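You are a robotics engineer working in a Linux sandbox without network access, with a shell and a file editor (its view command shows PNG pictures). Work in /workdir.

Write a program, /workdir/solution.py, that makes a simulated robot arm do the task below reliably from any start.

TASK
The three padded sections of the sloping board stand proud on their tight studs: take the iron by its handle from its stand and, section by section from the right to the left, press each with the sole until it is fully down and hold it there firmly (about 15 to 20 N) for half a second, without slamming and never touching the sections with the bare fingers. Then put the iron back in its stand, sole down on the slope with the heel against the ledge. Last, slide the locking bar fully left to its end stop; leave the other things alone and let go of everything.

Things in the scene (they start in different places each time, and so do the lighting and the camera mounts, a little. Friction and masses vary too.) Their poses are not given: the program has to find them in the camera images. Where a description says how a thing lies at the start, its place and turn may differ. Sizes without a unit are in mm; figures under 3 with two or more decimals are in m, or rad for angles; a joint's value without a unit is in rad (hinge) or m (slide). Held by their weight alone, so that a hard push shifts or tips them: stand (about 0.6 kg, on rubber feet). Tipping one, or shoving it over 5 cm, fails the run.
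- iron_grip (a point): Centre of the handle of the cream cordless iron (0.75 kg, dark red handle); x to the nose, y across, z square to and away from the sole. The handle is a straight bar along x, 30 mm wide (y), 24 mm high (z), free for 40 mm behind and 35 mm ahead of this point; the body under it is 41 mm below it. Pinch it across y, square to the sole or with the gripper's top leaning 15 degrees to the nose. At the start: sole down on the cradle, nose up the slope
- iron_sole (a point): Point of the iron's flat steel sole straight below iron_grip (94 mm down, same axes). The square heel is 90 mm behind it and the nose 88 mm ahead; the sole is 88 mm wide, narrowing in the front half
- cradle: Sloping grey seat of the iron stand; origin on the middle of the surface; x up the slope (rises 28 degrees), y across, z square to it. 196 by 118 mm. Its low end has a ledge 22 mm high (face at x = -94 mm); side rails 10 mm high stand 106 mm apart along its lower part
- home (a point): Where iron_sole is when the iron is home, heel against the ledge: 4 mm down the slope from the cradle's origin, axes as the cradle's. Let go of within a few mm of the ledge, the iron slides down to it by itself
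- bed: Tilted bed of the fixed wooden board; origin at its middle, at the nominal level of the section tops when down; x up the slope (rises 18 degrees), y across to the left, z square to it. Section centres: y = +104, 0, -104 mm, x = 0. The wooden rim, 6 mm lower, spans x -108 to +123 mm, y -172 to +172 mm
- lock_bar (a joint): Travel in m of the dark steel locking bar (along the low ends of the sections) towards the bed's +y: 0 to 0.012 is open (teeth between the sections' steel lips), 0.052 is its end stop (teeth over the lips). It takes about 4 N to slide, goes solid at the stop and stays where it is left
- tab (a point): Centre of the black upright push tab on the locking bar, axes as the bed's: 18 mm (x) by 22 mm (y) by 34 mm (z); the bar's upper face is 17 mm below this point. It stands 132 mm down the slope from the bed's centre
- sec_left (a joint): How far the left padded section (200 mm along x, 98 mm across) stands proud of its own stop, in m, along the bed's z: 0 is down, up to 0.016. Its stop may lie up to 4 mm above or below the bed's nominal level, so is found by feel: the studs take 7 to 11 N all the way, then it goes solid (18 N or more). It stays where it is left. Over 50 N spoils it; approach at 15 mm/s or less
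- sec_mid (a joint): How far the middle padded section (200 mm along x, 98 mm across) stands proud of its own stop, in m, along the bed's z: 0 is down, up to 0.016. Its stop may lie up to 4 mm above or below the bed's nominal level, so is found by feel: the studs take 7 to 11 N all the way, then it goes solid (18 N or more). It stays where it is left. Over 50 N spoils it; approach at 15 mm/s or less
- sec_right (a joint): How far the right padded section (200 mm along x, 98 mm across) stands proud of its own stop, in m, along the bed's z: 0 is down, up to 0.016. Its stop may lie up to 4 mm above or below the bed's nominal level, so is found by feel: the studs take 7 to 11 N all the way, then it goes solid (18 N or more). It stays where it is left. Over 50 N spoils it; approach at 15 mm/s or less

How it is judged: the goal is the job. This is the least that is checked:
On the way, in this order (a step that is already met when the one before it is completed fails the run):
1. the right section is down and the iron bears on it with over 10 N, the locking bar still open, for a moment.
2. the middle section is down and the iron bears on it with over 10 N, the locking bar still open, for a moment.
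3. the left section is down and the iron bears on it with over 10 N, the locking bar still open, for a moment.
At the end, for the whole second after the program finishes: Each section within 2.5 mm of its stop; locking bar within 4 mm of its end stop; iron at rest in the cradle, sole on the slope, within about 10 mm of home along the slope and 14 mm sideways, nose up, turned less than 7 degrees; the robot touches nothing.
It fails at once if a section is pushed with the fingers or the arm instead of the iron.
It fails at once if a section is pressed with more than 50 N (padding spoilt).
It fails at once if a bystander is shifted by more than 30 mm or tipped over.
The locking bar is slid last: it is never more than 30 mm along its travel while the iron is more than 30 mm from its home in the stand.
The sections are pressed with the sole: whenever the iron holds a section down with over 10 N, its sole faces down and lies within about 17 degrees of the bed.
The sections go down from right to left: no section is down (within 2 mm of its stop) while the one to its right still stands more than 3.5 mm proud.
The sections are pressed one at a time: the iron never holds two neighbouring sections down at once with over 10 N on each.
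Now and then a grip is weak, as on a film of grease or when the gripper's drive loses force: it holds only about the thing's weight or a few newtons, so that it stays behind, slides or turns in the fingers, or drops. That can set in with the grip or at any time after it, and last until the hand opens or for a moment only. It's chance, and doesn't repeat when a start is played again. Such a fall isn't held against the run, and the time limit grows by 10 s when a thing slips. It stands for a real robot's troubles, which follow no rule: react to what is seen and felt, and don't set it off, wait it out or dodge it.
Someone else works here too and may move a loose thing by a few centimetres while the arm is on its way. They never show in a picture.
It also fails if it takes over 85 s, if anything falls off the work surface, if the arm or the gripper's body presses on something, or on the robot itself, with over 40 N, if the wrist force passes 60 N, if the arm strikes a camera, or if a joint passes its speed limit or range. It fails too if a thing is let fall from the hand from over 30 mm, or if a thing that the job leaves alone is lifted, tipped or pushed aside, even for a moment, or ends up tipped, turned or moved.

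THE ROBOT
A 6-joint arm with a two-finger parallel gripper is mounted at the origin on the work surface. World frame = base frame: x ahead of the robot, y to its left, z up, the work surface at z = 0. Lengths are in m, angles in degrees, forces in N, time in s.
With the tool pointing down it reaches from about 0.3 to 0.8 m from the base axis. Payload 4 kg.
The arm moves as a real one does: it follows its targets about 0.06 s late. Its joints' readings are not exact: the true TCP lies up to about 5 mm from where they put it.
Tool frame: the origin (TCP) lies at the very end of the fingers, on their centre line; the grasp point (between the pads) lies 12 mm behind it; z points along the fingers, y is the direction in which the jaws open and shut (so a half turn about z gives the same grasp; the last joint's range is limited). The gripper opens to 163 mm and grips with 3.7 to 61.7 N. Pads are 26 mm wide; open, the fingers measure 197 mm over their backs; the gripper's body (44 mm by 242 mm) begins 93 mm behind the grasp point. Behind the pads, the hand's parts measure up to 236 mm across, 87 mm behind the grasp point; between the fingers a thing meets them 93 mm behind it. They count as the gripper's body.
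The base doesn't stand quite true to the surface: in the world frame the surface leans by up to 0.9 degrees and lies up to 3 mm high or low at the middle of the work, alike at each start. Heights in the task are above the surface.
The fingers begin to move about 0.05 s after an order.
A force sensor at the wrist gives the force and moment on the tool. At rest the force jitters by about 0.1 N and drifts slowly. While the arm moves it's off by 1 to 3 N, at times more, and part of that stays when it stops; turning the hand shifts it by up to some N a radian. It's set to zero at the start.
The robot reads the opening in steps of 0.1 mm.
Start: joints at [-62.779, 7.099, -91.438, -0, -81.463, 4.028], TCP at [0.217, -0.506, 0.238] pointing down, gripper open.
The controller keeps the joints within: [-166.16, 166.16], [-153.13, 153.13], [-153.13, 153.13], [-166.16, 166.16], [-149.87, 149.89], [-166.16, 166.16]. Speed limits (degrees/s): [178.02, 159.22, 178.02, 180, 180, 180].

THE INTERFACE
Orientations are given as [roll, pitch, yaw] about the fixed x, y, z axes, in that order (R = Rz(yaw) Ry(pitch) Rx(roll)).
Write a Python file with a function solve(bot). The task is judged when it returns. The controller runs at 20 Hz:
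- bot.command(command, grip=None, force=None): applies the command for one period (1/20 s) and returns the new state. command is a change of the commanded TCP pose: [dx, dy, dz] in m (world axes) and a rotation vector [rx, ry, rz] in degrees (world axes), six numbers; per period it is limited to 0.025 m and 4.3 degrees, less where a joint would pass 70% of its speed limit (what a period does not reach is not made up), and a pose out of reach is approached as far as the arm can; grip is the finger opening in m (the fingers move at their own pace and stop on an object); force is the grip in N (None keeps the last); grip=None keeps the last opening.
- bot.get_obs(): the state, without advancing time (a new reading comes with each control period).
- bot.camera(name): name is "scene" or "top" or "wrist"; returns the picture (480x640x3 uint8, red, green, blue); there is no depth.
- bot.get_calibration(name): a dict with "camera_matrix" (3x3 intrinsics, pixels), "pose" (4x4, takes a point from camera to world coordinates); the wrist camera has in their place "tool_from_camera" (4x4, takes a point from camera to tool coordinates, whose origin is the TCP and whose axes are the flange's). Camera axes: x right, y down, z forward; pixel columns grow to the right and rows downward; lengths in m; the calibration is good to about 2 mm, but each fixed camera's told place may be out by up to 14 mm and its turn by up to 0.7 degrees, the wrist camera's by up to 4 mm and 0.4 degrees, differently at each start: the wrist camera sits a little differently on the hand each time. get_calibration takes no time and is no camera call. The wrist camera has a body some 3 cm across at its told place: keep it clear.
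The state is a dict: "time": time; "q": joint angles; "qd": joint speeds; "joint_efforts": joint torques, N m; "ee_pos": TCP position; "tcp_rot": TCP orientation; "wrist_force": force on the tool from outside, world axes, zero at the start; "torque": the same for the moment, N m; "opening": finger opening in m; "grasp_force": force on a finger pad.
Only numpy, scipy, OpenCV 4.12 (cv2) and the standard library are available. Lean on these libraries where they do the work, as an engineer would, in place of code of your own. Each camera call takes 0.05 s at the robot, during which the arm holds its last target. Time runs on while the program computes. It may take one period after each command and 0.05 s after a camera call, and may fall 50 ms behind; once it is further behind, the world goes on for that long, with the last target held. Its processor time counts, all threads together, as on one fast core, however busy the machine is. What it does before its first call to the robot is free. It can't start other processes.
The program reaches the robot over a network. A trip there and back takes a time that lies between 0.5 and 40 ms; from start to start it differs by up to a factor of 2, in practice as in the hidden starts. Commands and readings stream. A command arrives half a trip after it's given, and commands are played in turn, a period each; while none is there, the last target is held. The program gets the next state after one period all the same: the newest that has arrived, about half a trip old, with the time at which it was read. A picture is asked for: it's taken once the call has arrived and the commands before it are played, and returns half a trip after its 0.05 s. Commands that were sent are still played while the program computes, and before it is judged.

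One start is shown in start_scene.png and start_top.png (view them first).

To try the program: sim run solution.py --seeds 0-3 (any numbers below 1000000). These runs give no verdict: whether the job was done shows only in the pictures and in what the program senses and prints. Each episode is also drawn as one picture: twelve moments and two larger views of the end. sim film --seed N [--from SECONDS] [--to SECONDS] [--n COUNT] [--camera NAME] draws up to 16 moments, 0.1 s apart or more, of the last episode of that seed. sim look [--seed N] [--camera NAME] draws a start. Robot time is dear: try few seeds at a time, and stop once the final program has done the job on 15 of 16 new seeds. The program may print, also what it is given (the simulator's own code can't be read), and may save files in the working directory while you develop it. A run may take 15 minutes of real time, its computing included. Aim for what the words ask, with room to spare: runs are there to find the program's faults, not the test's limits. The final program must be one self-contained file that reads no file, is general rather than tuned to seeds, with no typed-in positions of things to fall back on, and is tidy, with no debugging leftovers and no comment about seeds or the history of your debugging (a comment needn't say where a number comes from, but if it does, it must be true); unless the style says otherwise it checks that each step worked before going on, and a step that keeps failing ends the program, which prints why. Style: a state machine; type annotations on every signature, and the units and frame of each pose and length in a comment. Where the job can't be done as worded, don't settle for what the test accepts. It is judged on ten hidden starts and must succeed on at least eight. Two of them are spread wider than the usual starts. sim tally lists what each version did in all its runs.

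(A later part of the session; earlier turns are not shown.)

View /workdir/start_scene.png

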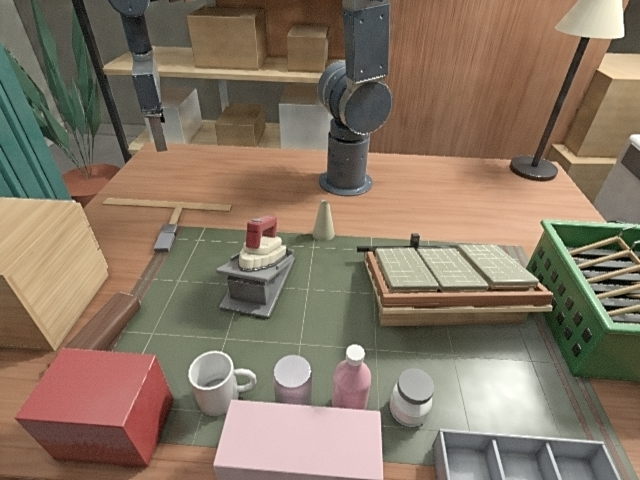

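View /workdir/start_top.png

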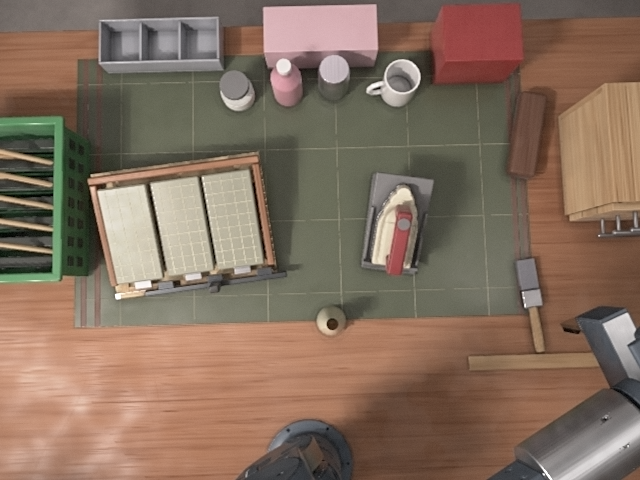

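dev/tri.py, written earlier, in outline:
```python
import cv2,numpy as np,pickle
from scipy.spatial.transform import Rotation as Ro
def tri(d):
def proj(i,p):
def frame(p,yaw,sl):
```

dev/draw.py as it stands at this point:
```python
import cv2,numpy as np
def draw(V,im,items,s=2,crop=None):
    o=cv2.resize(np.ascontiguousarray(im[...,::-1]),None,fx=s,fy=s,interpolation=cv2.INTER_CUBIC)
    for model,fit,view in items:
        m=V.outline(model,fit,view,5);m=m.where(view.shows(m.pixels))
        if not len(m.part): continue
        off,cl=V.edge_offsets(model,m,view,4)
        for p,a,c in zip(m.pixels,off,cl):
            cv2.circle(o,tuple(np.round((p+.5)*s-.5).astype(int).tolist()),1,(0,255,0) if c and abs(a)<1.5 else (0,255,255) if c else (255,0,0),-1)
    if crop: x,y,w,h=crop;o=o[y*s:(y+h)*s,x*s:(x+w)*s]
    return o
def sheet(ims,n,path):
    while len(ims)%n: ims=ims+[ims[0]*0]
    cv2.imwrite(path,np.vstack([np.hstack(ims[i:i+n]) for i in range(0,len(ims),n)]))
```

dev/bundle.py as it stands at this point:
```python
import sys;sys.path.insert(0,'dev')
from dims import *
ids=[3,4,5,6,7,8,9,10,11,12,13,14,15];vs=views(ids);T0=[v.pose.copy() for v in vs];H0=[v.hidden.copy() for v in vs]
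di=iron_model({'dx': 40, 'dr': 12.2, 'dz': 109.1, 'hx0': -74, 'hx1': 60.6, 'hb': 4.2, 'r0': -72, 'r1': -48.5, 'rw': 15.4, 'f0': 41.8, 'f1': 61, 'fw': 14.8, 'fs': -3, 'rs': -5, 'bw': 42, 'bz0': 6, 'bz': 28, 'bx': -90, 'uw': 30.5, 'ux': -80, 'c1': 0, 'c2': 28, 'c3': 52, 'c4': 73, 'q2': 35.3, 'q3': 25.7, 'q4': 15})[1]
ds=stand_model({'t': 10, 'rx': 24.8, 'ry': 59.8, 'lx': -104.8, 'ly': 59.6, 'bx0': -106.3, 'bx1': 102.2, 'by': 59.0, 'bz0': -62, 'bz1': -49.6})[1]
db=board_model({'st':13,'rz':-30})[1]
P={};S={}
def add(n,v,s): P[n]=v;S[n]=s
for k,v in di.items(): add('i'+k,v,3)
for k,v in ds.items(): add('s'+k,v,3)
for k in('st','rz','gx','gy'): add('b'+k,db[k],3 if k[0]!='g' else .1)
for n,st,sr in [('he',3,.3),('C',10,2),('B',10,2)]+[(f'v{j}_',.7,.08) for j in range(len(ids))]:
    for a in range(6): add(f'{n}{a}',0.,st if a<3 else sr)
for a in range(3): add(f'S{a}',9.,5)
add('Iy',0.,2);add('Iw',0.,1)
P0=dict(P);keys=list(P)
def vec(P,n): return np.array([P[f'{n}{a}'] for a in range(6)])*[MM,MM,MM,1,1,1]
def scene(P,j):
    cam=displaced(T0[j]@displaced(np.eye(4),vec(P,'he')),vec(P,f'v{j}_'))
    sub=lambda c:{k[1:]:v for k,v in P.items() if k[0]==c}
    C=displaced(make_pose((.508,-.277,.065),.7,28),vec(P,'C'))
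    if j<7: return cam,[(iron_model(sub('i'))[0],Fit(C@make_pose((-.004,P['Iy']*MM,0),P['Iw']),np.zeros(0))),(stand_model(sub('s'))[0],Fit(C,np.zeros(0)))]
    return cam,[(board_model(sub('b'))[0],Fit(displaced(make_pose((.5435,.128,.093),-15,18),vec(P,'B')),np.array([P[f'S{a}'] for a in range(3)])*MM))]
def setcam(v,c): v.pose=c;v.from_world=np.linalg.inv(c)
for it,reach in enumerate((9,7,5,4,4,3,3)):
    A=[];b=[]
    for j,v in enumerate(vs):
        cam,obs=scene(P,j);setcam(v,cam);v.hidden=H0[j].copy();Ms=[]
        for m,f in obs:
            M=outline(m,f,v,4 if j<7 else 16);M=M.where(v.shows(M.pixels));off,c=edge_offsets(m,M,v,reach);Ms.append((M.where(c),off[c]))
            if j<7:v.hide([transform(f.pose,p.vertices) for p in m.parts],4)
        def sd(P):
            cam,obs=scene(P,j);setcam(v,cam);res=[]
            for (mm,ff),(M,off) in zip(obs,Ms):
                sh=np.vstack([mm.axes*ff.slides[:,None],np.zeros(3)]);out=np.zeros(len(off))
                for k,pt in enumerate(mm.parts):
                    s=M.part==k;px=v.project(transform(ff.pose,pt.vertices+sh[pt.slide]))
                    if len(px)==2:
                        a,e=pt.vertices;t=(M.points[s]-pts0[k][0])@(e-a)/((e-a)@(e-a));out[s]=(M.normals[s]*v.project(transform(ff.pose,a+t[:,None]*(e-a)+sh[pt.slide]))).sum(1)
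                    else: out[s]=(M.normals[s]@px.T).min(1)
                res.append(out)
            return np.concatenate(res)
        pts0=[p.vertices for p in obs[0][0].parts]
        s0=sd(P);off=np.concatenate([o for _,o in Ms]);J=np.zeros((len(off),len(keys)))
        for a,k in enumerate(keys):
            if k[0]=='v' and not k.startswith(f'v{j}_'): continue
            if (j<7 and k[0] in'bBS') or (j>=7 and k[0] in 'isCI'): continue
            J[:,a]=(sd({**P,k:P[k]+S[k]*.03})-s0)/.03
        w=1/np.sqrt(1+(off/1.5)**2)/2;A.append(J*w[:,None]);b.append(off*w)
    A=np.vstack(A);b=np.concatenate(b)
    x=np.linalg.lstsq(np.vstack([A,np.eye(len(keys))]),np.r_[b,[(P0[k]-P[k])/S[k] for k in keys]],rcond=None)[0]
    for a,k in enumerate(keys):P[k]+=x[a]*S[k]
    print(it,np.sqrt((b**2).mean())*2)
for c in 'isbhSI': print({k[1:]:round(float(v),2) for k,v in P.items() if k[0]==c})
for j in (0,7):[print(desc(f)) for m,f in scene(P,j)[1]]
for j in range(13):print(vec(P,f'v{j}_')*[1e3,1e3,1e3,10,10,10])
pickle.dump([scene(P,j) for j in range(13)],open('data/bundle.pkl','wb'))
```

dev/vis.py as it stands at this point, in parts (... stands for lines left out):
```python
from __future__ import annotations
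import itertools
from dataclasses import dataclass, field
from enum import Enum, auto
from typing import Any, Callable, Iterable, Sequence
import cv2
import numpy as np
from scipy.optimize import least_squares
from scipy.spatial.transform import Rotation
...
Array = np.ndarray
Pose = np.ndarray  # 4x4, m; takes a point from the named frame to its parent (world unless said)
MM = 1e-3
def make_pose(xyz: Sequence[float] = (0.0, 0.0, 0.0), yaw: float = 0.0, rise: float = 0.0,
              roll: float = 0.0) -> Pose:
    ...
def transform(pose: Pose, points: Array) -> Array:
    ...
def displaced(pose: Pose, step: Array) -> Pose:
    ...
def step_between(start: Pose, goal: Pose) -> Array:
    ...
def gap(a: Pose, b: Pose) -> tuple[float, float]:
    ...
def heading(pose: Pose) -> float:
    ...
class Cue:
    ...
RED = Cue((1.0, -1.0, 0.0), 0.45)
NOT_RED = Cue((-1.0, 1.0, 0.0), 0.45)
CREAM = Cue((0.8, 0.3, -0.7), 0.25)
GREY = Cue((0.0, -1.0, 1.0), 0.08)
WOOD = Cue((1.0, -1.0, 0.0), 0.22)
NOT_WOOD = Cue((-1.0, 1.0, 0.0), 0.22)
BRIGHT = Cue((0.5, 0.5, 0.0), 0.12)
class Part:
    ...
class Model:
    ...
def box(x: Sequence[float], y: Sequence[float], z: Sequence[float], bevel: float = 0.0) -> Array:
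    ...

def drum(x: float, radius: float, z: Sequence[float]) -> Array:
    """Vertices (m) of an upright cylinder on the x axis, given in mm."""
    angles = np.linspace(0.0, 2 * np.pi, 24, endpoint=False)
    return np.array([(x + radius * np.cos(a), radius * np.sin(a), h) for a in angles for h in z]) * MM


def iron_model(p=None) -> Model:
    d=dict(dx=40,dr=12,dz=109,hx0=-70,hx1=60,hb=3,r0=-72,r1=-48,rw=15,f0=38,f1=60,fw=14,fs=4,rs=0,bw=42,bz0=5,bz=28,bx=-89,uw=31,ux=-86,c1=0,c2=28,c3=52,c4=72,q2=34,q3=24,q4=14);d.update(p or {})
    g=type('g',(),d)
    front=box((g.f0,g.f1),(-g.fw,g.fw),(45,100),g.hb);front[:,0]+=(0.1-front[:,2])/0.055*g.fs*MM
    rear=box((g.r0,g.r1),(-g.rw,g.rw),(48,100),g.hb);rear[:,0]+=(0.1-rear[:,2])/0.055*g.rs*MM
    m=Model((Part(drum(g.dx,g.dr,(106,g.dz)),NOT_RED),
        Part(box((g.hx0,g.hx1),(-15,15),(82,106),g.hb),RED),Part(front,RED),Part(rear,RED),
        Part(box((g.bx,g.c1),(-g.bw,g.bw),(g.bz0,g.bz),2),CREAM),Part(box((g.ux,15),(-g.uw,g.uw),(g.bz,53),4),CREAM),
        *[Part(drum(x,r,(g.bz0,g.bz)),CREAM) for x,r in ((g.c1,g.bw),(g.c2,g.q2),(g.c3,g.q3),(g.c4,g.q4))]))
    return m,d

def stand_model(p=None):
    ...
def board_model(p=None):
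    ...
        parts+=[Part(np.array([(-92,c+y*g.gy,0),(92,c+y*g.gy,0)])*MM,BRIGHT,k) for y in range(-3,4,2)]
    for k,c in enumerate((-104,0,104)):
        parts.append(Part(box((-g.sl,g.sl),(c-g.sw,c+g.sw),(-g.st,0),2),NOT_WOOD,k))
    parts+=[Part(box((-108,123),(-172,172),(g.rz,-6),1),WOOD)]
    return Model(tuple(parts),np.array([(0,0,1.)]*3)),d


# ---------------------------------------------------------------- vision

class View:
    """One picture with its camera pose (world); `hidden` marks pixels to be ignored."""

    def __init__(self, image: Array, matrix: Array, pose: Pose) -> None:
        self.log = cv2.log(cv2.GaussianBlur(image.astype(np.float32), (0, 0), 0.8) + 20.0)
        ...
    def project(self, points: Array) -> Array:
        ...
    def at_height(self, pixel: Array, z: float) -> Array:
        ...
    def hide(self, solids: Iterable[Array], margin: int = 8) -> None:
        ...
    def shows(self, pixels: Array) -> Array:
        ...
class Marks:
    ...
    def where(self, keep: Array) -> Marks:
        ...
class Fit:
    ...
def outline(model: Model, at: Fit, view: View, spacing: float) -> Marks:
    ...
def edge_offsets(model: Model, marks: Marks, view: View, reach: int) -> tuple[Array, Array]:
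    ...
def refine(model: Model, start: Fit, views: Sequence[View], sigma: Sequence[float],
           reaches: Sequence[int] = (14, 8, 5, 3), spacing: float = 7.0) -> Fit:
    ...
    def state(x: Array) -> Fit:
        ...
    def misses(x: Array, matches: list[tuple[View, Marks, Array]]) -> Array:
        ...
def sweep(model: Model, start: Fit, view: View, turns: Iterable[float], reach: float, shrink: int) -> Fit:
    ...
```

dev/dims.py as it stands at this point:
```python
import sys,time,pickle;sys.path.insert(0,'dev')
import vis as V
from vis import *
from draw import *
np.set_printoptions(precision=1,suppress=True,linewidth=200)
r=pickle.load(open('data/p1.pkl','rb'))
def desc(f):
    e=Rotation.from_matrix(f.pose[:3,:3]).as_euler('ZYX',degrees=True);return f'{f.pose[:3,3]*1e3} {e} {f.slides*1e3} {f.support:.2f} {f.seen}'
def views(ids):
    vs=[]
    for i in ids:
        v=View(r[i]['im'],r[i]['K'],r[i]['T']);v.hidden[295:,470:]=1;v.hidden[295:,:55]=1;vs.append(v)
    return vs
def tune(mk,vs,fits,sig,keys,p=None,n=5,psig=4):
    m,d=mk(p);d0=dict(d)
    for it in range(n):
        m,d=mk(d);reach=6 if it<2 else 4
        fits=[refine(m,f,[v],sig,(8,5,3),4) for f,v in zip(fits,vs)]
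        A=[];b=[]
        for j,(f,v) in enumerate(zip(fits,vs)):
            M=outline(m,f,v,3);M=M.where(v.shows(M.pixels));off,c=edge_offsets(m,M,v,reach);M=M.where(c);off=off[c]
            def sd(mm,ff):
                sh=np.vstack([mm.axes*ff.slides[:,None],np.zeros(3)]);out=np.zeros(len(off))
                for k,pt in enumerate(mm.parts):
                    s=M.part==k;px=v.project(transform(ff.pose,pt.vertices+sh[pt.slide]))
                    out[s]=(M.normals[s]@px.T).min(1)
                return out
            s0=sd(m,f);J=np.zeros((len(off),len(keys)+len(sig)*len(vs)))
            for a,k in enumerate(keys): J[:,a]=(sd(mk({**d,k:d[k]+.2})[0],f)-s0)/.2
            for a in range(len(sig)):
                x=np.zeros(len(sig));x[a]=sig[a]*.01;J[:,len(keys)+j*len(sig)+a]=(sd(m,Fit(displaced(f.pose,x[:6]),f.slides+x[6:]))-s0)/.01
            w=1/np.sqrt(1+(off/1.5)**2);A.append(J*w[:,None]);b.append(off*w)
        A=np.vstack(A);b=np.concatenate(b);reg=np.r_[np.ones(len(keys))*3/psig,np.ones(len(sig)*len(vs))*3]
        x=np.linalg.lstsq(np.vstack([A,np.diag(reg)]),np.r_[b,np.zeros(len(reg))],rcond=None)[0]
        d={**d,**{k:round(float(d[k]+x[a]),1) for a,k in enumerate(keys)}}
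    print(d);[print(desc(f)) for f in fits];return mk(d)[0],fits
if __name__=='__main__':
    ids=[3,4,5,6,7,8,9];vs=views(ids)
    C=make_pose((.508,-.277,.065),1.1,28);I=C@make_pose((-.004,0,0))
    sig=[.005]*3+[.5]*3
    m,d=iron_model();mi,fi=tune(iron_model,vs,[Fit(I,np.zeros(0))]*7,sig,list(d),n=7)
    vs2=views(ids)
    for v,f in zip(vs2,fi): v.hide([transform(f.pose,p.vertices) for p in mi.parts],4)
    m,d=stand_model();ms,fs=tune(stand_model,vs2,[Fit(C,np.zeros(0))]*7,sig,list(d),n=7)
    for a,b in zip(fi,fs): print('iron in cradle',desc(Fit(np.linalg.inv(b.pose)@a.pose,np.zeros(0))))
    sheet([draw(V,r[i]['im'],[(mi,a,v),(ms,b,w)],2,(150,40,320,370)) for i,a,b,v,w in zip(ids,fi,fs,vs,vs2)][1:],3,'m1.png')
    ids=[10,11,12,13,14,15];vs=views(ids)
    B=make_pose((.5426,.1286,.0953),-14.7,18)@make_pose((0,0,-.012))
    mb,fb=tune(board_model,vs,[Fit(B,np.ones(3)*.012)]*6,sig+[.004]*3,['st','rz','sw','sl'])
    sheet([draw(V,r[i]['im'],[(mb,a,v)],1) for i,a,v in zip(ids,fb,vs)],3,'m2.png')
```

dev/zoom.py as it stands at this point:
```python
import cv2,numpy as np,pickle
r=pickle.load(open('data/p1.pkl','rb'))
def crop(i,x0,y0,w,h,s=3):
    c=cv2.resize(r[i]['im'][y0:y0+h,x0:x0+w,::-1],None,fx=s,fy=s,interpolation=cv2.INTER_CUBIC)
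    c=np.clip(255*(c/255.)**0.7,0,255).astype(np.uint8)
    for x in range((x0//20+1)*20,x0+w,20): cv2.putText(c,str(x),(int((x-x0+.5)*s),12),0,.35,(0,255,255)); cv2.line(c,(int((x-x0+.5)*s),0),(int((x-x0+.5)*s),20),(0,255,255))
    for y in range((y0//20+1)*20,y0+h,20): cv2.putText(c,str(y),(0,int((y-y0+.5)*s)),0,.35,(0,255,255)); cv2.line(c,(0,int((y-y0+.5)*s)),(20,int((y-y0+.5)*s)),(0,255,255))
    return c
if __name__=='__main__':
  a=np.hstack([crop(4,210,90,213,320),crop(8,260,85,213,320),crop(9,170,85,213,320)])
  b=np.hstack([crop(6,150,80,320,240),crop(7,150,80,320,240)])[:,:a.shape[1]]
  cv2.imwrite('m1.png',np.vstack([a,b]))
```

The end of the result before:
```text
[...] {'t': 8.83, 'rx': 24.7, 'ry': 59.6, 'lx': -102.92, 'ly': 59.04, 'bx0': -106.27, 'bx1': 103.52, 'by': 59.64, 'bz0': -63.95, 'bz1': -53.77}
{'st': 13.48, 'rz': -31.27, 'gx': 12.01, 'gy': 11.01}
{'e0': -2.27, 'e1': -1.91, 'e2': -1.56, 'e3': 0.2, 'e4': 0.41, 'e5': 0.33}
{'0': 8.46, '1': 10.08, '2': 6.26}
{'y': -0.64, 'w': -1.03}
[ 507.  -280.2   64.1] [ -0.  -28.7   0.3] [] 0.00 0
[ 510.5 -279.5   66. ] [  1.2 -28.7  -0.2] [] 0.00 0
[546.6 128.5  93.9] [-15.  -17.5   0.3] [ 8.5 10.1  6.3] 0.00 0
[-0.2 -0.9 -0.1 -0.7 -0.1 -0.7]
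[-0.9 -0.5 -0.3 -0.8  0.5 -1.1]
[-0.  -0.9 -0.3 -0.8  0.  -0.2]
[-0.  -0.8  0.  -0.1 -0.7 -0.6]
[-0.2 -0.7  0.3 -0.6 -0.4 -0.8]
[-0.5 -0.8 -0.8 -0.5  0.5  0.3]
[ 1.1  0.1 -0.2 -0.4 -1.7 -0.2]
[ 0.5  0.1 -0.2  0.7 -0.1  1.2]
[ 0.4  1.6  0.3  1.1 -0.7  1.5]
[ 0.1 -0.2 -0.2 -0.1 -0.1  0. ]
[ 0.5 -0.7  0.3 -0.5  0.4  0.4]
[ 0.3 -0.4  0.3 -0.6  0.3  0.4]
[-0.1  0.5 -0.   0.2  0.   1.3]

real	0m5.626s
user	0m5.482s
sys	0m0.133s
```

```bash
cd /workdir; export OPENBLAS_NUM_THREADS=1; cat > dev/tab.py <<'E'
import sys;sys.path.insert(0,'dev')
from dims import *
import tri
bs=pickle.load(open('data/bundle.pkl','rb'))
for j in range(13): tri.r[j+3]['T']=bs[j][0]
B=bs[7][1][0][1].pose
for n,d in dict(tab={10:(368,396),11:(380,404),12:(362,371),13:(163,286),14:(165,273),15:(403,311)},barend={10:(212,378),11:(197,398),12:(218,350),13:(161,105),14:(150,104),15:(128,288)}).items():
    t,e=tri.tri(d);print(n,(t-B[:3,3])@B[:3,:3]*1e3,e)
print('cone',tri.tri({5:(161,450),6:(504,437),8:(162,434)}))
print('bottle',tri.tri({0:(269,75),1:(0,0)} if 0 else {0:(269,75),21:(364,346)})[0]*1e3)
E
python3 dev/tab.py; rm pics/look_*; for s in $(seq 8 37); do sim look --seed $s --camera top; done > looks.txt; python3 -c "
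import cv2,numpy as np
f=[l.split()[-1] for l in open('looks.txt')]
im=[cv2.resize(cv2.imread(x)[:400],None,fx=.6,fy=.6,interpolation=cv2.INTER_AREA) for x in f]
for i,m in enumerate(im): cv2.putText(m,str(i+8),(5,230),0,.7,(255,255,255),2)
cv2.imwrite('m1.png',np.vstack([np.hstack(im[i:i+5]) for i in range(0,30,5)]))
"
```

View /workdir/m1.png

```text
tab [-133.   -46.4   22.1] [1.1 1.1 2.8 2.5 1.2 1.3]
barend [-132.5  103.1  -11.3] [1.8 1.4 1.2 0.4 0.9 2.3]
cone (array([ 0.3, -0.1,  0.1]), array([0.2, 1.4, 1.2]))
bottle [812.2  38.  190.2]
```

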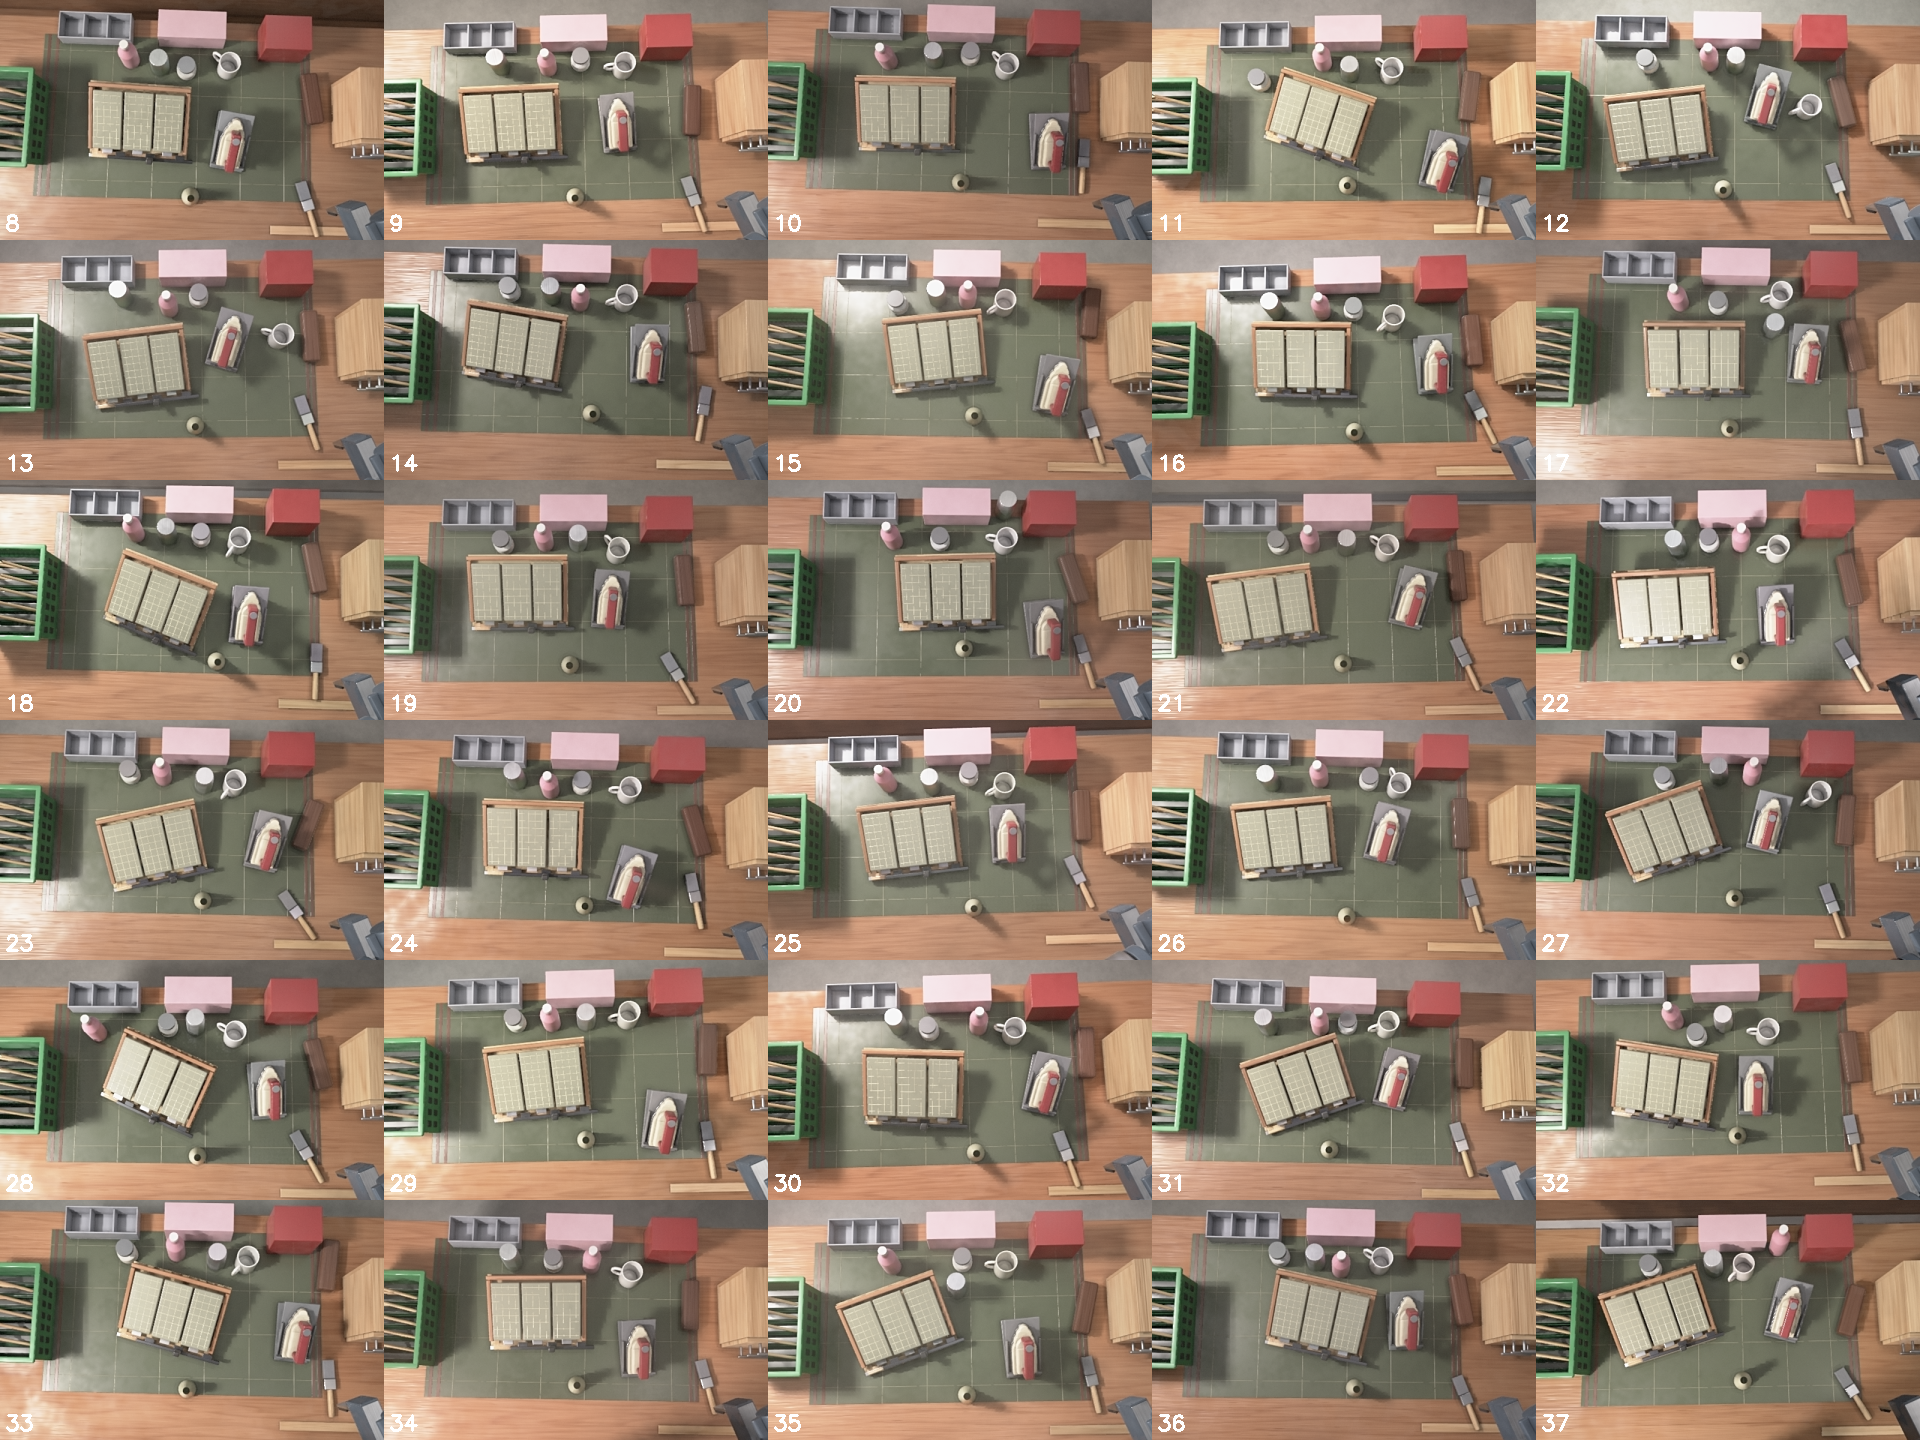

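```bash
cd /workdir; python3 - <<'E'
s=open('dev/vis.py').read()
a=s.index('def iron_model');b=s.index('# ---------------------------------------------------------------- vision')
models='''def raked(vertices: Array, lean: float) -> Array:
    """Vertices (m) of a handle post whose foot is set forward by `lean` times its depth below the handle."""
    return vertices + np.outer(0.1 - vertices[:, 2], (lean, 0.0, 0.0))


SECTION_Y = (-0.104, 0.0, 0.104)  # m, bed frame: right, middle, left
SECTION_NAMES = ("right", "middle", "left")

# Iron frame: origin at iron_sole, x to the nose, z away from the sole.
HANDLE = Model((
    Part(drum(41.2, 12.2, (106, 108.7)), NOT_RED),
    Part(box((-73.5, 61.5), (-15, 15), (82, 106), 5.3), RED),
    Part(raked(box((41.8, 62.4), (-14.8, 14.8), (45, 100), 5.3), -0.077), RED),
    Part(raked(box((-71, -48), (-15.3, 15.3), (48, 100), 5.3), -0.098), RED),
))
IRON = Model(HANDLE.parts + (
    Part(box((-90.4, -1), (-41.7, 41.7), (8.4, 30), 2), CREAM),
    Part(box((-80, 15), (-30.2, 30.2), (30, 53), 4), CREAM),
    *(Part(drum(x, radius, (8.4, 30)), CREAM)
      for x, radius in ((-0.8, 41.7), (27.7, 34.9), (52, 25.4), (72.4, 14.9))),
))
SOLE = np.vstack([box((-90, 0), (-44, 44), (0, 8)), drum(30, 36, (0, 8)), drum(72, 16, (0, 8))])

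# Cradle frame: seat, rails, ledge and the level foot plate.
STAND = Model((
    Part(box((-98, 98), (-59, 59), (-8.8, 0)), GREY),
    Part(box((-94, 24.7), (-59.6, 59.6), (0, 10)), GREY),
    Part(box((-103, -94), (-59, 59), (0, 22)), GREY),
    Part(transform(make_pose(rise=-28), box((-106.3, 103.5), (-59.6, 59.6), (-64, -53.8))), GREY),
))

# Bed frame: each section slides along z and carries a printed grid.
FRAME = Model((
    *(Part(box((-100, 100), (y / MM - 49, y / MM + 49), (-13.5, 0), 2), NOT_WOOD, k)
      for k, y in enumerate(SECTION_Y)),
    Part(box((-108, 123), (-172, 172), (-31, -6), 1), WOOD),
), np.tile((0.0, 0.0, 1.0), (3, 1)))
BOARD = Model(tuple(
    Part(np.array(line) * MM + (0.0, y, 0.0), BRIGHT, k) for k, y in enumerate(SECTION_Y)
    for line in [((a, -42, 0), (a, 42, 0)) for a in range(-84, 85, 24)]
    + [((-92, b, 0), (92, b, 0)) for b in range(-33, 34, 22)]
) + FRAME.parts, FRAME.axes)


'''
open('dev/head.py','w').write(s[:a]+models+s[b:])
E
cat > dev/tail.py <<'E'


# ---------------------------------------------------------------- arm

PERIOD = 0.05  # s
class Failure(Exception):
    """A step did not work."""


class Arm:
    def __init__(self, bot: Any) -> None:
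        self.bot = bot
        self.state = bot.get_obs()

    @property
    def pose(self) -> Pose:
        pose = np.eye(4)
        pose[:3, :3] = Rotation.from_euler("xyz", self.state["tcp_rot"], degrees=True).as_matrix()
        pose[:3, 3] = self.state["ee_pos"]
        return pose

    @property
    def force(self) -> Array:
        return np.asarray(self.state["wrist_force"])

    def tick(self, step=(0.0,) * 6, grip=None, force=None) -> None:
        self.state = self.bot.command(np.asarray(step, float), grip=grip, force=force)

    def settle(self) -> None:
        for count in range(12):
            self.tick()
            if count >= 2 and np.max(np.abs(self.state["qd"])) < 0.6:
                return

    def move(self, *goals: Pose, speed: float = 0.35, limit: float = 20.0) -> None:
        tare = self.force
        for _ in range(3):
            at = self.pose
            for goal in goals:
                step = step_between(at, goal)
                distance, angle = gap(at, goal)
                seconds = max(1.5 * distance / speed, 1.5 * angle / 65, np.sqrt(6 * distance / 1.5), np.sqrt(6 * angle / 400), 0.1)
                u = np.linspace(0, 1, int(np.ceil(seconds / PERIOD)) + 1)
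                for share in np.diff(u * u * (3 - 2 * u)):
                    self.tick(share * step)
                    if np.linalg.norm(self.force - tare) > limit:
                        raise Failure("bump")
                at = goal
            self.settle()
            distance, angle = gap(self.pose, goals[-1])
            if distance < 0.0015 and angle < 0.4:
                return
            goals = goals[-1:]

    def grip(self, opening, force=60.0):
        self.tick(grip=opening, force=force)
        last=-1
        for count in range(40):
            self.tick()
            if count>2 and abs(self.state["opening"]-last)<0.0002: break
            last=self.state["opening"]

    def push(self, direction, target, travel, speed, gain, hold):
        start=self.pose[:3,3]
        samples=[]
        for _ in range(8):
            self.tick(np.r_[direction*speed*PERIOD,0,0,0]); samples.append(self.force)
        tare=np.mean(samples[-4:],axis=0)
        held=0
        while True:
            load=-(self.force-tare)@direction
            if (self.pose[:3,3]-start)@direction>travel: raise Failure("no stop")
            held=held+1 if load>0.88*target else 0
            if held*PERIOD>hold: return
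            self.tick(np.r_[direction*np.clip(gain*(target-load),-speed,speed)*PERIOD,0,0,0])

    def view(self, name="wrist") -> View:
        image = self.bot.camera(name)
        self.state = self.bot.get_obs()
        cal = self.bot.get_calibration(name)
        if name != "wrist":
            return View(image, np.array(cal["camera_matrix"]), np.array(cal["pose"]))
        view = View(image, np.array(cal["camera_matrix"]), self.pose @ np.array(cal["tool_from_camera"]))
        inner = self.state["opening"] / 2 / MM
        finger = box((-15, 15), (inner, inner + 18), (-110, 0))
        view.hide([transform(self.pose, finger * (1, side, 1)) for side in (-1, 1)], 14)
        return view

NONE=np.zeros(0)
GRASP = make_pose((0,0,0.094), rise=-15, roll=180) @ make_pose((0,0,0.020))
def back(pose,d): return pose@make_pose((0,0,-d))
def desc(f):
    e=Rotation.from_matrix(f.pose[:3,:3]).as_euler('ZYX',degrees=True);return f'{f.pose[:3,3]*1e3} {e} {f.slides*1e3} {f.support:.2f} {f.seen}'
def solids(model,pose): return [transform(pose,p.vertices) for p in model.parts]
def survey(top):
    c=top.matrix[:2,2]
    bed=Fit(make_pose(top.at_height(c,.094),0,18),np.full(3,.01))
    bed=sweep(FRAME,bed,top,range(-60,61,6),300,4)
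    bed=sweep(FRAME,bed,top,range(-6,7,2),16,2)
    iron=Fit(make_pose(top.at_height(c,.064),0,28),NONE)
    iron=sweep(HANDLE,iron,top,range(-60,61,8),300,2)
    iron=sweep(IRON,iron,top,range(-8,9,2),16,2)
    return bed,iron
def solve(bot):
    np.set_printoptions(precision=1,suppress=True,linewidth=200)
    arm=Arm(bot)
    def log(n,f): print(f"{arm.state['time']:.2f}",n,desc(f))
    bed,iron=survey(arm.view('top'));log('bed',bed);log('iron',iron)
    arm.tick(grip=0.163)
    look=bed.pose@make_pose((0.01,0.02,0.20))@GRASP
    arm.move(displaced(arm.pose,np.array([0,0,.06,0,0,0])),look)
    v=arm.view()
    bed=sweep(FRAME,bed,v,(-2,0,2),70,4);log('bed',bed)
    bed=refine(FRAME,bed,[v],[.02,.02,.005,1,1,3]+[.004]*3,(12,6),12);log('bed',bed)
    bed=refine(BOARD,bed,[v],[.005]*3+[1]*3+[.004]*3,(5,3),14);log('bed',bed)
    arm.tick(grip=0.10)
    for d in (.13,.07,0):
        arm.move(back(iron.pose@GRASP,d),speed=.35 if d else .12)
        v=arm.view()
        if d: iron=sweep(HANDLE,iron,v,(-6,-3,0,3,6),150,4);log('iron',iron)
        iron=refine(IRON,iron,[v],[.02,.02,.005,1,1,3]);log('iron',iron)
        v.hide(solids(IRON,iron.pose)+[transform(iron.pose,SOLE)])
        st=refine(STAND,Fit(iron.pose@make_pose((.004,0,0)),NONE),[v],[.005,.005,.003,.5,.5,2]);log('stand',st)
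        if d==.13: stand=st
    held=np.linalg.inv(arm.pose)@iron.pose
    arm.grip(0)
    def inhand():
        nonlocal held
        v=arm.view()
        f=refine(IRON,Fit(arm.pose@held,NONE),[v],[.005]*3+[2]*3,(20,10,5,3),10)
        held=np.linalg.inv(arm.pose)@f.pose
        log('held',Fit(GRASP@held,NONE,f.support,f.seen))
        v.hide(solids(IRON,f.pose)+[transform(f.pose,SOLE)])
        return v
    def tool(p): return p@np.linalg.inv(held)
    def high(p): q=p.copy();q[2,3]=.18;return q
    inhand()
    arm.move(tool(arm.pose@held@make_pose((.008,0,.02))),speed=.1)
    inhand()
    sec=lambda k,h: bed.pose@make_pose((0,SECTION_Y[k],h))
    for k in range(3):
        hover=max(bed.slides)+.012
        if k==0: arm.move(tool(high(arm.pose@held)),tool(high(sec(0,hover))),tool(sec(0,hover)))
        else: arm.move(tool(sec(k,hover)))
        v=inhand()
        b=refine(BOARD,bed,[v],[.003]*3+[.5]*3+[.002]*3,(7,3),14);log('bed',b)
        arm.push(-bed.pose[:3,2],18.5,.04,.012,.0005,1.0)
        v=inhand()
        log('sole in bed',Fit(np.linalg.inv(bed.pose)@arm.pose@held,NONE))
        bed.slides[k]=(np.linalg.inv(bed.pose)@arm.pose@held)[2,3]
        if k==1:
            arm.move(tool(sec(k,bed.slides[k]+.0005)),limit=40)
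            arm.grip(.05)
            for i in range(3):
                v=arm.view();f=refine(IRON,Fit(arm.pose@held,NONE),[v],[.02]*3+[2]*3,(20,10,5,3),10);log('released',f)
                for j in range(6): arm.tick()
            arm.grip(0);inhand()
        arm.move(tool(sec(k,hover)),limit=40)
    above=stand.pose@make_pose((.02,0,.035))
    arm.move(tool(high(arm.pose@held)),tool(high(above)))
    v=inhand();st=refine(STAND,stand,[v],[.005,.005,.003,.5,.5,2]);log('stand',st)
    arm.move(tool(above))
    v=inhand();st=refine(STAND,stand,[v],[.005,.005,.003,.5,.5,2]);log('stand',st)
    arm.move(tool(stand.pose@make_pose((.006,0,.009))))
    arm.push(-stand.pose[:3,2],4,.02,.008,.002,.1)
    log('sole in stand',Fit(np.linalg.inv(stand.pose)@arm.pose@held,NONE))
    arm.push(-stand.pose[:3,0],4,.02,.008,.002,.1)
    log('sole in stand',Fit(np.linalg.inv(stand.pose)@arm.pose@held,NONE))
    p=arm.pose@held
    arm.grip(.10)
    arm.move(back(arm.pose,.13))
    v=arm.view();iron=refine(IRON,Fit(p,NONE),[v],[.02,.02,.005,1,1,3]);log('iron',iron)
    arm.tick(grip=0)
    tab=bed.pose@make_pose((-.132,-.092,.002),rise=-15,roll=180)
    arm.move(back(tab,.13));arm.view()
    arm.move(back(tab,.04));arm.view()
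    arm.move(tab,speed=.08);arm.view()
    arm.push(bed.pose[:3,1],11,.1,.02,.002,.2)
    log('tool in bed',Fit(np.linalg.inv(bed.pose)@arm.pose,NONE));arm.view()
    p=arm.pose@make_pose((0,.012,0))
    arm.move(p,back(p,.10));arm.view()
E
cat > dev/wrap.py <<'E'

# ---- development wrapper
import pickle as _pk, time as _tm, os as _os, traceback as _tb
_solve=solve
class _Rec:
    def __init__(s,b): s.b=b;s.ticks=[];s.pics=[];s.cal={n:b.get_calibration(n) for n in('scene','top','wrist')}
    def command(s,c,grip=None,force=None):
        o=s.b.command(c,grip=grip,force=force);s.ticks.append((np.array(c),grip,force,o));return o
    def get_obs(s): return s.b.get_obs()
    def get_calibration(s,n): return s.b.get_calibration(n)
    def camera(s,n):
        im=s.b.camera(n);s.pics.append((n,im,s.b.get_obs()));return im
def solve(bot):
    r=_Rec(bot)
    try: _solve(r)
    except Exception: print(_tb.format_exc())
    n=f'/workdir/data/run_{int(_tm.time()*10)%10**7}.pkl'
    _pk.dump(dict(ticks=r.ticks,pics=r.pics,cal=r.cal),open(n,'wb'));print('saved',n)
E
cat dev/head.py dev/tail.py > dev/v1.py
cat > dev/t_survey.py <<'E'
import sys,time,pickle;sys.path.insert(0,'dev')
import v1 as V
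from v1 import *
from draw import *
np.set_printoptions(precision=1,suppress=True,linewidth=200)
r=pickle.load(open('data/p1.pkl','rb'))
for l in open('looks.txt'):
    im=cv2.imread(l.split()[-1])[...,::-1];t=time.process_time();v=View(im,r[0]['K'],r[0]['T']);b,i=survey(v);print(desc(b),'|',desc(i),round(time.process_time()-t,2))
E
OPENBLAS_NUM_THREADS=1 python3 dev/t_survey.py
```

```text
[582.5 126.   94. ] [ -4. -18.   0.] [10. 10. 10.] 0.47 0 | [ 512.8 -193.4   64. ] [-10. -28.  -0.] [] 0.85 0 0.38
[579. 167.  94.] [  2. -18.  -0.] [10. 10. 10.] 0.48 0 | [ 578.7 -202.3   64. ] [  6. -28.   0.] [] 0.86 0 0.38
[607.6 130.2  94. ] [ -2. -18.   0.] [10. 10. 10.] 0.48 0 | [ 510.8 -365.6   64. ] [  2. -28.   0.] [] 0.86 0 0.38
[593.7  31.5  94. ] [-20. -18.   0.] [10. 10. 10.] 0.44 0 | [ 444.9 -394.8   64. ] [-14. -28.   0.] [] 0.88 0 0.38
[558.4 179.1  94. ] [  6. -18.   0.] [10. 10. 10.] 0.53 0 | [ 670.4 -197.5   64. ] [-16. -28.   0.] [] 0.88 0 0.38
[566. 130.  94.] [  6. -18.   0.] [10. 10. 10.] 0.49 0 | [ 658.5 -185.4   64. ] [-16. -28.   0.] [] 0.85 0 0.39
[641.6 159.4  94. ] [-10. -18.  -0.] [10. 10. 10.] 0.50 0 | [ 608.6 -315.8   64. ] [ -4. -28.  -0.] [] 0.87 0 0.39
[618.8  27.3  94. ] [  6. -18.   0.] [10. 10. 10.] 0.44 0 | [ 498.8 -385.8   64. ] [-12. -28.   0.] [] 0.85 0 0.39
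[586.2  89.   94. ] [ -2. -18.   0.] [10. 10. 10.] 0.48 0 | [ 572.6 -372.3   64. ] [  4. -28.   0.] [] 0.89 0 0.4
[590.   60.2  94. ] [ -2. -18.   0.] [10. 10. 10.] 0.38 0 | [ 604.8 -336.2   64. ] [ -6. -28.   0.] [] 0.84 0 0.4
[581.6  60.2  94. ] [-22. -18.  -0.] [10. 10. 10.] 0.49 0 | [ 531.5 -252.    64. ] [ -6. -28.   0.] [] 0.87 0 0.41
[616.2 142.7  94. ] [  0. -18.   0.] [10. 10. 10.] 0.46 0 | [ 590.9 -175.6   64. ] [ -4. -28.  -0.] [] 0.86 0 0.38
[614.1  -9.8  94. ] [  0. -18.   0.] [10. 10. 10.] 0.52 0 | [ 483.9 -356.6   64. ] [  4. -28.   0.] [] 0.79 0 0.38
[563.  216.1  94. ] [  8. -18.   0.] [10. 10. 10.] 0.40 0 | [ 597.4 -296.8   64. ] [-14. -28.   0.] [] 0.84 0 0.38
[566.3 154.6  94. ] [  2. -18.   0.] [10. 10. 10.] 0.43 0 | [ 535.7 -224.2   64. ] [  2. -28.   0.] [] 0.87 0 0.38
[569.4  76.7  94. ] [ 12. -18.   0.] [10. 10. 10.] 0.46 0 | [ 581.4 -319.6   64. ] [-14. -28.   0.] [] 0.85 0 0.38
[594.6  93.1  94. ] [ -2. -18.   0.] [10. 10. 10.] 0.49 0 | [ 458.2 -245.9   64. ] [-16. -28.   0.] [] 0.85 0 0.39
[594.9 113.7  94. ] [  6. -18.   0.] [10. 10. 10.] 0.42 0 | [ 609.8 -226.4   64. ] [  2. -28.   0.] [] 0.82 0 0.39
[595.3 146.6  94. ] [  4. -18.   0.] [10. 10. 10.] 0.47 0 | [ 610.5 -207.7   64. ] [-16. -28.   0.] [] 0.84 0 0.37
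[616.3 155.1  94. ] [ 18. -18.  -0.] [10. 10. 10.] 0.51 0 | [ 650.2 -200.7   64. ] [-14. -28.   0.] [] 0.84 0 0.38
[585.9  64.3  94. ] [-26. -18.   0.] [10. 10. 10.] 0.48 0 | [ 553.9 -321.2   64. ] [  4. -28.   0.] [] 0.88 0 0.38
[590.2  76.7  94. ] [  6. -18.   0.] [10. 10. 10.] 0.50 0 | [ 445.5 -356.6   64. ] [ -8. -28.   0.] [] 0.87 0 0.37
[561.5 105.3  94. ] [ -2. -18.   0.] [10. 10. 10.] 0.52 0 | [ 573.1 -354.3   64. ] [-14. -28.   0.] [] 0.89 0 0.37
[573.8  93.1  94. ] [ 18. -18.  -0.] [10. 10. 10.] 0.53 0 | [ 590.2 -238.2   64. ] [-14. -28.   0.] [] 0.84 0 0.38
[570.6 166.9  94. ] [-10. -18.   0.] [10. 10. 10.] 0.45 0 | [ 567.8 -151.7   64. ] [ -0. -28.  -0.] [] 0.88 0 0.37
[618.5  10.8  94. ] [-16. -18.   0.] [10. 10. 10.] 0.51 0 | [ 541.  -418.7   64. ] [ -6. -28.   0.] [] 0.88 0 0.37
[615.3  76.7  94. ] [  0. -18.   0.] [10. 10. 10.] 0.47 0 | [ 488.9 -268.7   64. ] [  4. -28.   0.] [] 0.82 0 0.38
[578.8 158.8  94. ] [ 20. -18.  -0.] [10. 10. 10.] 0.45 0 | [ 492.8 -272.9   64. ] [  4. -28.   0.] [] 0.87 0 0.37
[597.9  27.3  94. ] [-14. -18.  -0.] [10. 10. 10.] 0.49 0 | [ 585.6 -276.1   64. ] [  2. -28.   0.] [] 0.85 0 0.4
[604.1 179.7  94. ] [ 18. -18.  -0.] [10. 10. 10.] 0.51 0 | [ 625.5 -266.6   64. ] [-14. -28.   0.] [] 0.84 0 0.41
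```

```bash
cd /workdir; python3 - <<'E'
s=open('dev/tail.py').read()
s=s.replace("look=bed.pose@make_pose((0.01,0.02,0.20))@GRASP","look=bed.pose@make_pose((0.02,0.023,0.24),roll=180)")
open('dev/tail.py','w').write(s)
E
cat dev/head.py dev/tail.py dev/wrap.py > dev/run.py; sim run dev/run.py --seeds 0
```

```text
seed 0: ran (38.05 s, 0.55 s of it while the program computed)
  peaks (forces smoothed over 0.04 s; joint_speed as a share of its limit): {'wrist_N': 32.39, 'joint_speed': 0.37}
  printed:
    0.07 bed [561.8 125.8  94. ] [-16. -18.   0.] [10. 10. 10.] 0.51 0
    0.07 iron [ 511.8 -281.1   64. ] [ -0. -28.  -0.] [] 0.88 0
    4.51 bed [545.3 130.6  94. ] [-16. -18.   0.] [10. 10. 10.] 0.47 0
    4.51 bed [543.3 129.5  93.6] [-14.9 -17.1   0.3] [ 8.  10.6  4.4] 0.70 184
    4.51 bed [542.8 129.5  93.3] [-14.9 -17.5   0.4] [7.5 9.8 5.7] 0.86 488
    6.79 iron [ 502.3 -278.7   64. ] [ -0. -28.  -0.] [] 0.86 0
    6.79 iron [ 503.6 -277.3   63.2] [  0.8 -28.6   1.3] [] 0.76 156
    6.79 stand [ 507.3 -277.2   64.3] [  0.4 -28.5   1.4] [] 0.99 106
    8.28 iron [ 503.6 -277.3   63.2] [  0.8 -28.6   1.3] [] 0.86 0
    8.28 iron [ 503.6 -278.2   62.5] [  0.8 -28.5   1.2] [] 0.73 170
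    8.28 stand [ 507.7 -278.    63.9] [  0.5 -28.2   1.1] [] 0.98 124
    9.72 iron [ 503.8 -279.1   62.3] [  0.9 -28.6   1. ] [] 0.66 187
    9.72 stand [ 506.8 -278.9   63.1] [  0.5 -28.2   1.1] [] 0.99 90
    10.35 held [-1.  -1.3 -1. ] [ 0.1 -0.1 -0.3] [] 0.72 91
    11.64 held [-1.3 -1.3 -1.1] [ 0.1  0.1 -0.3] [] 0.70 88
    15.07 held [-1.2 -0.7 -2.7] [-0.3 -0.4 -0.2] [] 0.67 82
    15.07 bed [543.7 129.1  93. ] [-15.1 -17.6   0.8] [10.6 12.2  8.9] 0.94 227
    18.82 held [-0.2 -0.7 -2.7] [-0.3 -1.1 -0.2] [] 0.64 79
    18.82 sole in bed [   1.2 -103.4   -1.9] [-0.4 -1.2  0.1] [] 0.00 0
    21.70 held [-1.3 -1.  -1.9] [-0.3 -0.2 -0.2] [] 0.63 80
    21.70 bed [543.9 128.8  92.1] [-15.1 -17.3   0.7] [ 3.1 11.5  8.3] 0.93 466
    27.23 held [ 2.  -0.5 -2.1] [-0.2 -2.3  0. ] [] 0.58 76
    27.23 sole in bed [ 1.   0.3 -7.5] [ 0.1 -1.1  0.2] [] 0.00 0
    28.12 released [542.6 122.6  98.6] [ -9.1 -18.3  -6.6] [] 0.14 18
    28.51 released [541.1 121.3  90.2] [ -7.3 -11.1  -9.8] [] 0.09 12
    28.90 released [543.9 119.6  90.8] [ -9.  -20.6 -11.2] [] 0.10 13
    29.58 held [ -3.8   5.6 -23.3] [-2.9  1.3  2.6] [] 0.11 14
    32.12 held [ -2.1  14.7 -14.6] [-1.6 -0.   8.6] [] 0.11 15
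    32.12 bed [543.3 128.5  94.3] [-15.1 -17.2   0.4] [-0.7 -6.2  5.7] 0.87 380
    Traceback (most recent call last):
      File "/workdir/dev/run.py", line 530, in solve
        try: _solve(r)
             ~~~~~~^^^
      File "/workdir/dev/run.py", line 481, in solve
        arm.push(-bed.pose[:3,2],18.5,.04,.012,.0005,1.0)
        ~~~~~~~~^^^^^^^^^^^^^^^^^^^^^^^^^^^^^^^^^^^^^^^^^
      File "/workdir/dev/run.py", line 406, in push
        if (self.pose[:3,3]-start)@direction>travel: raise Failure("no stop")
                                                     ^^^^^^^^^^^^^^^^^^^^^^^^
    program.Failure: no stop
    
    saved /workdir/data/run_2140533.pkl
seed 0 drawn, picture: /workdir/pics/film_3_0.png
1 run
```

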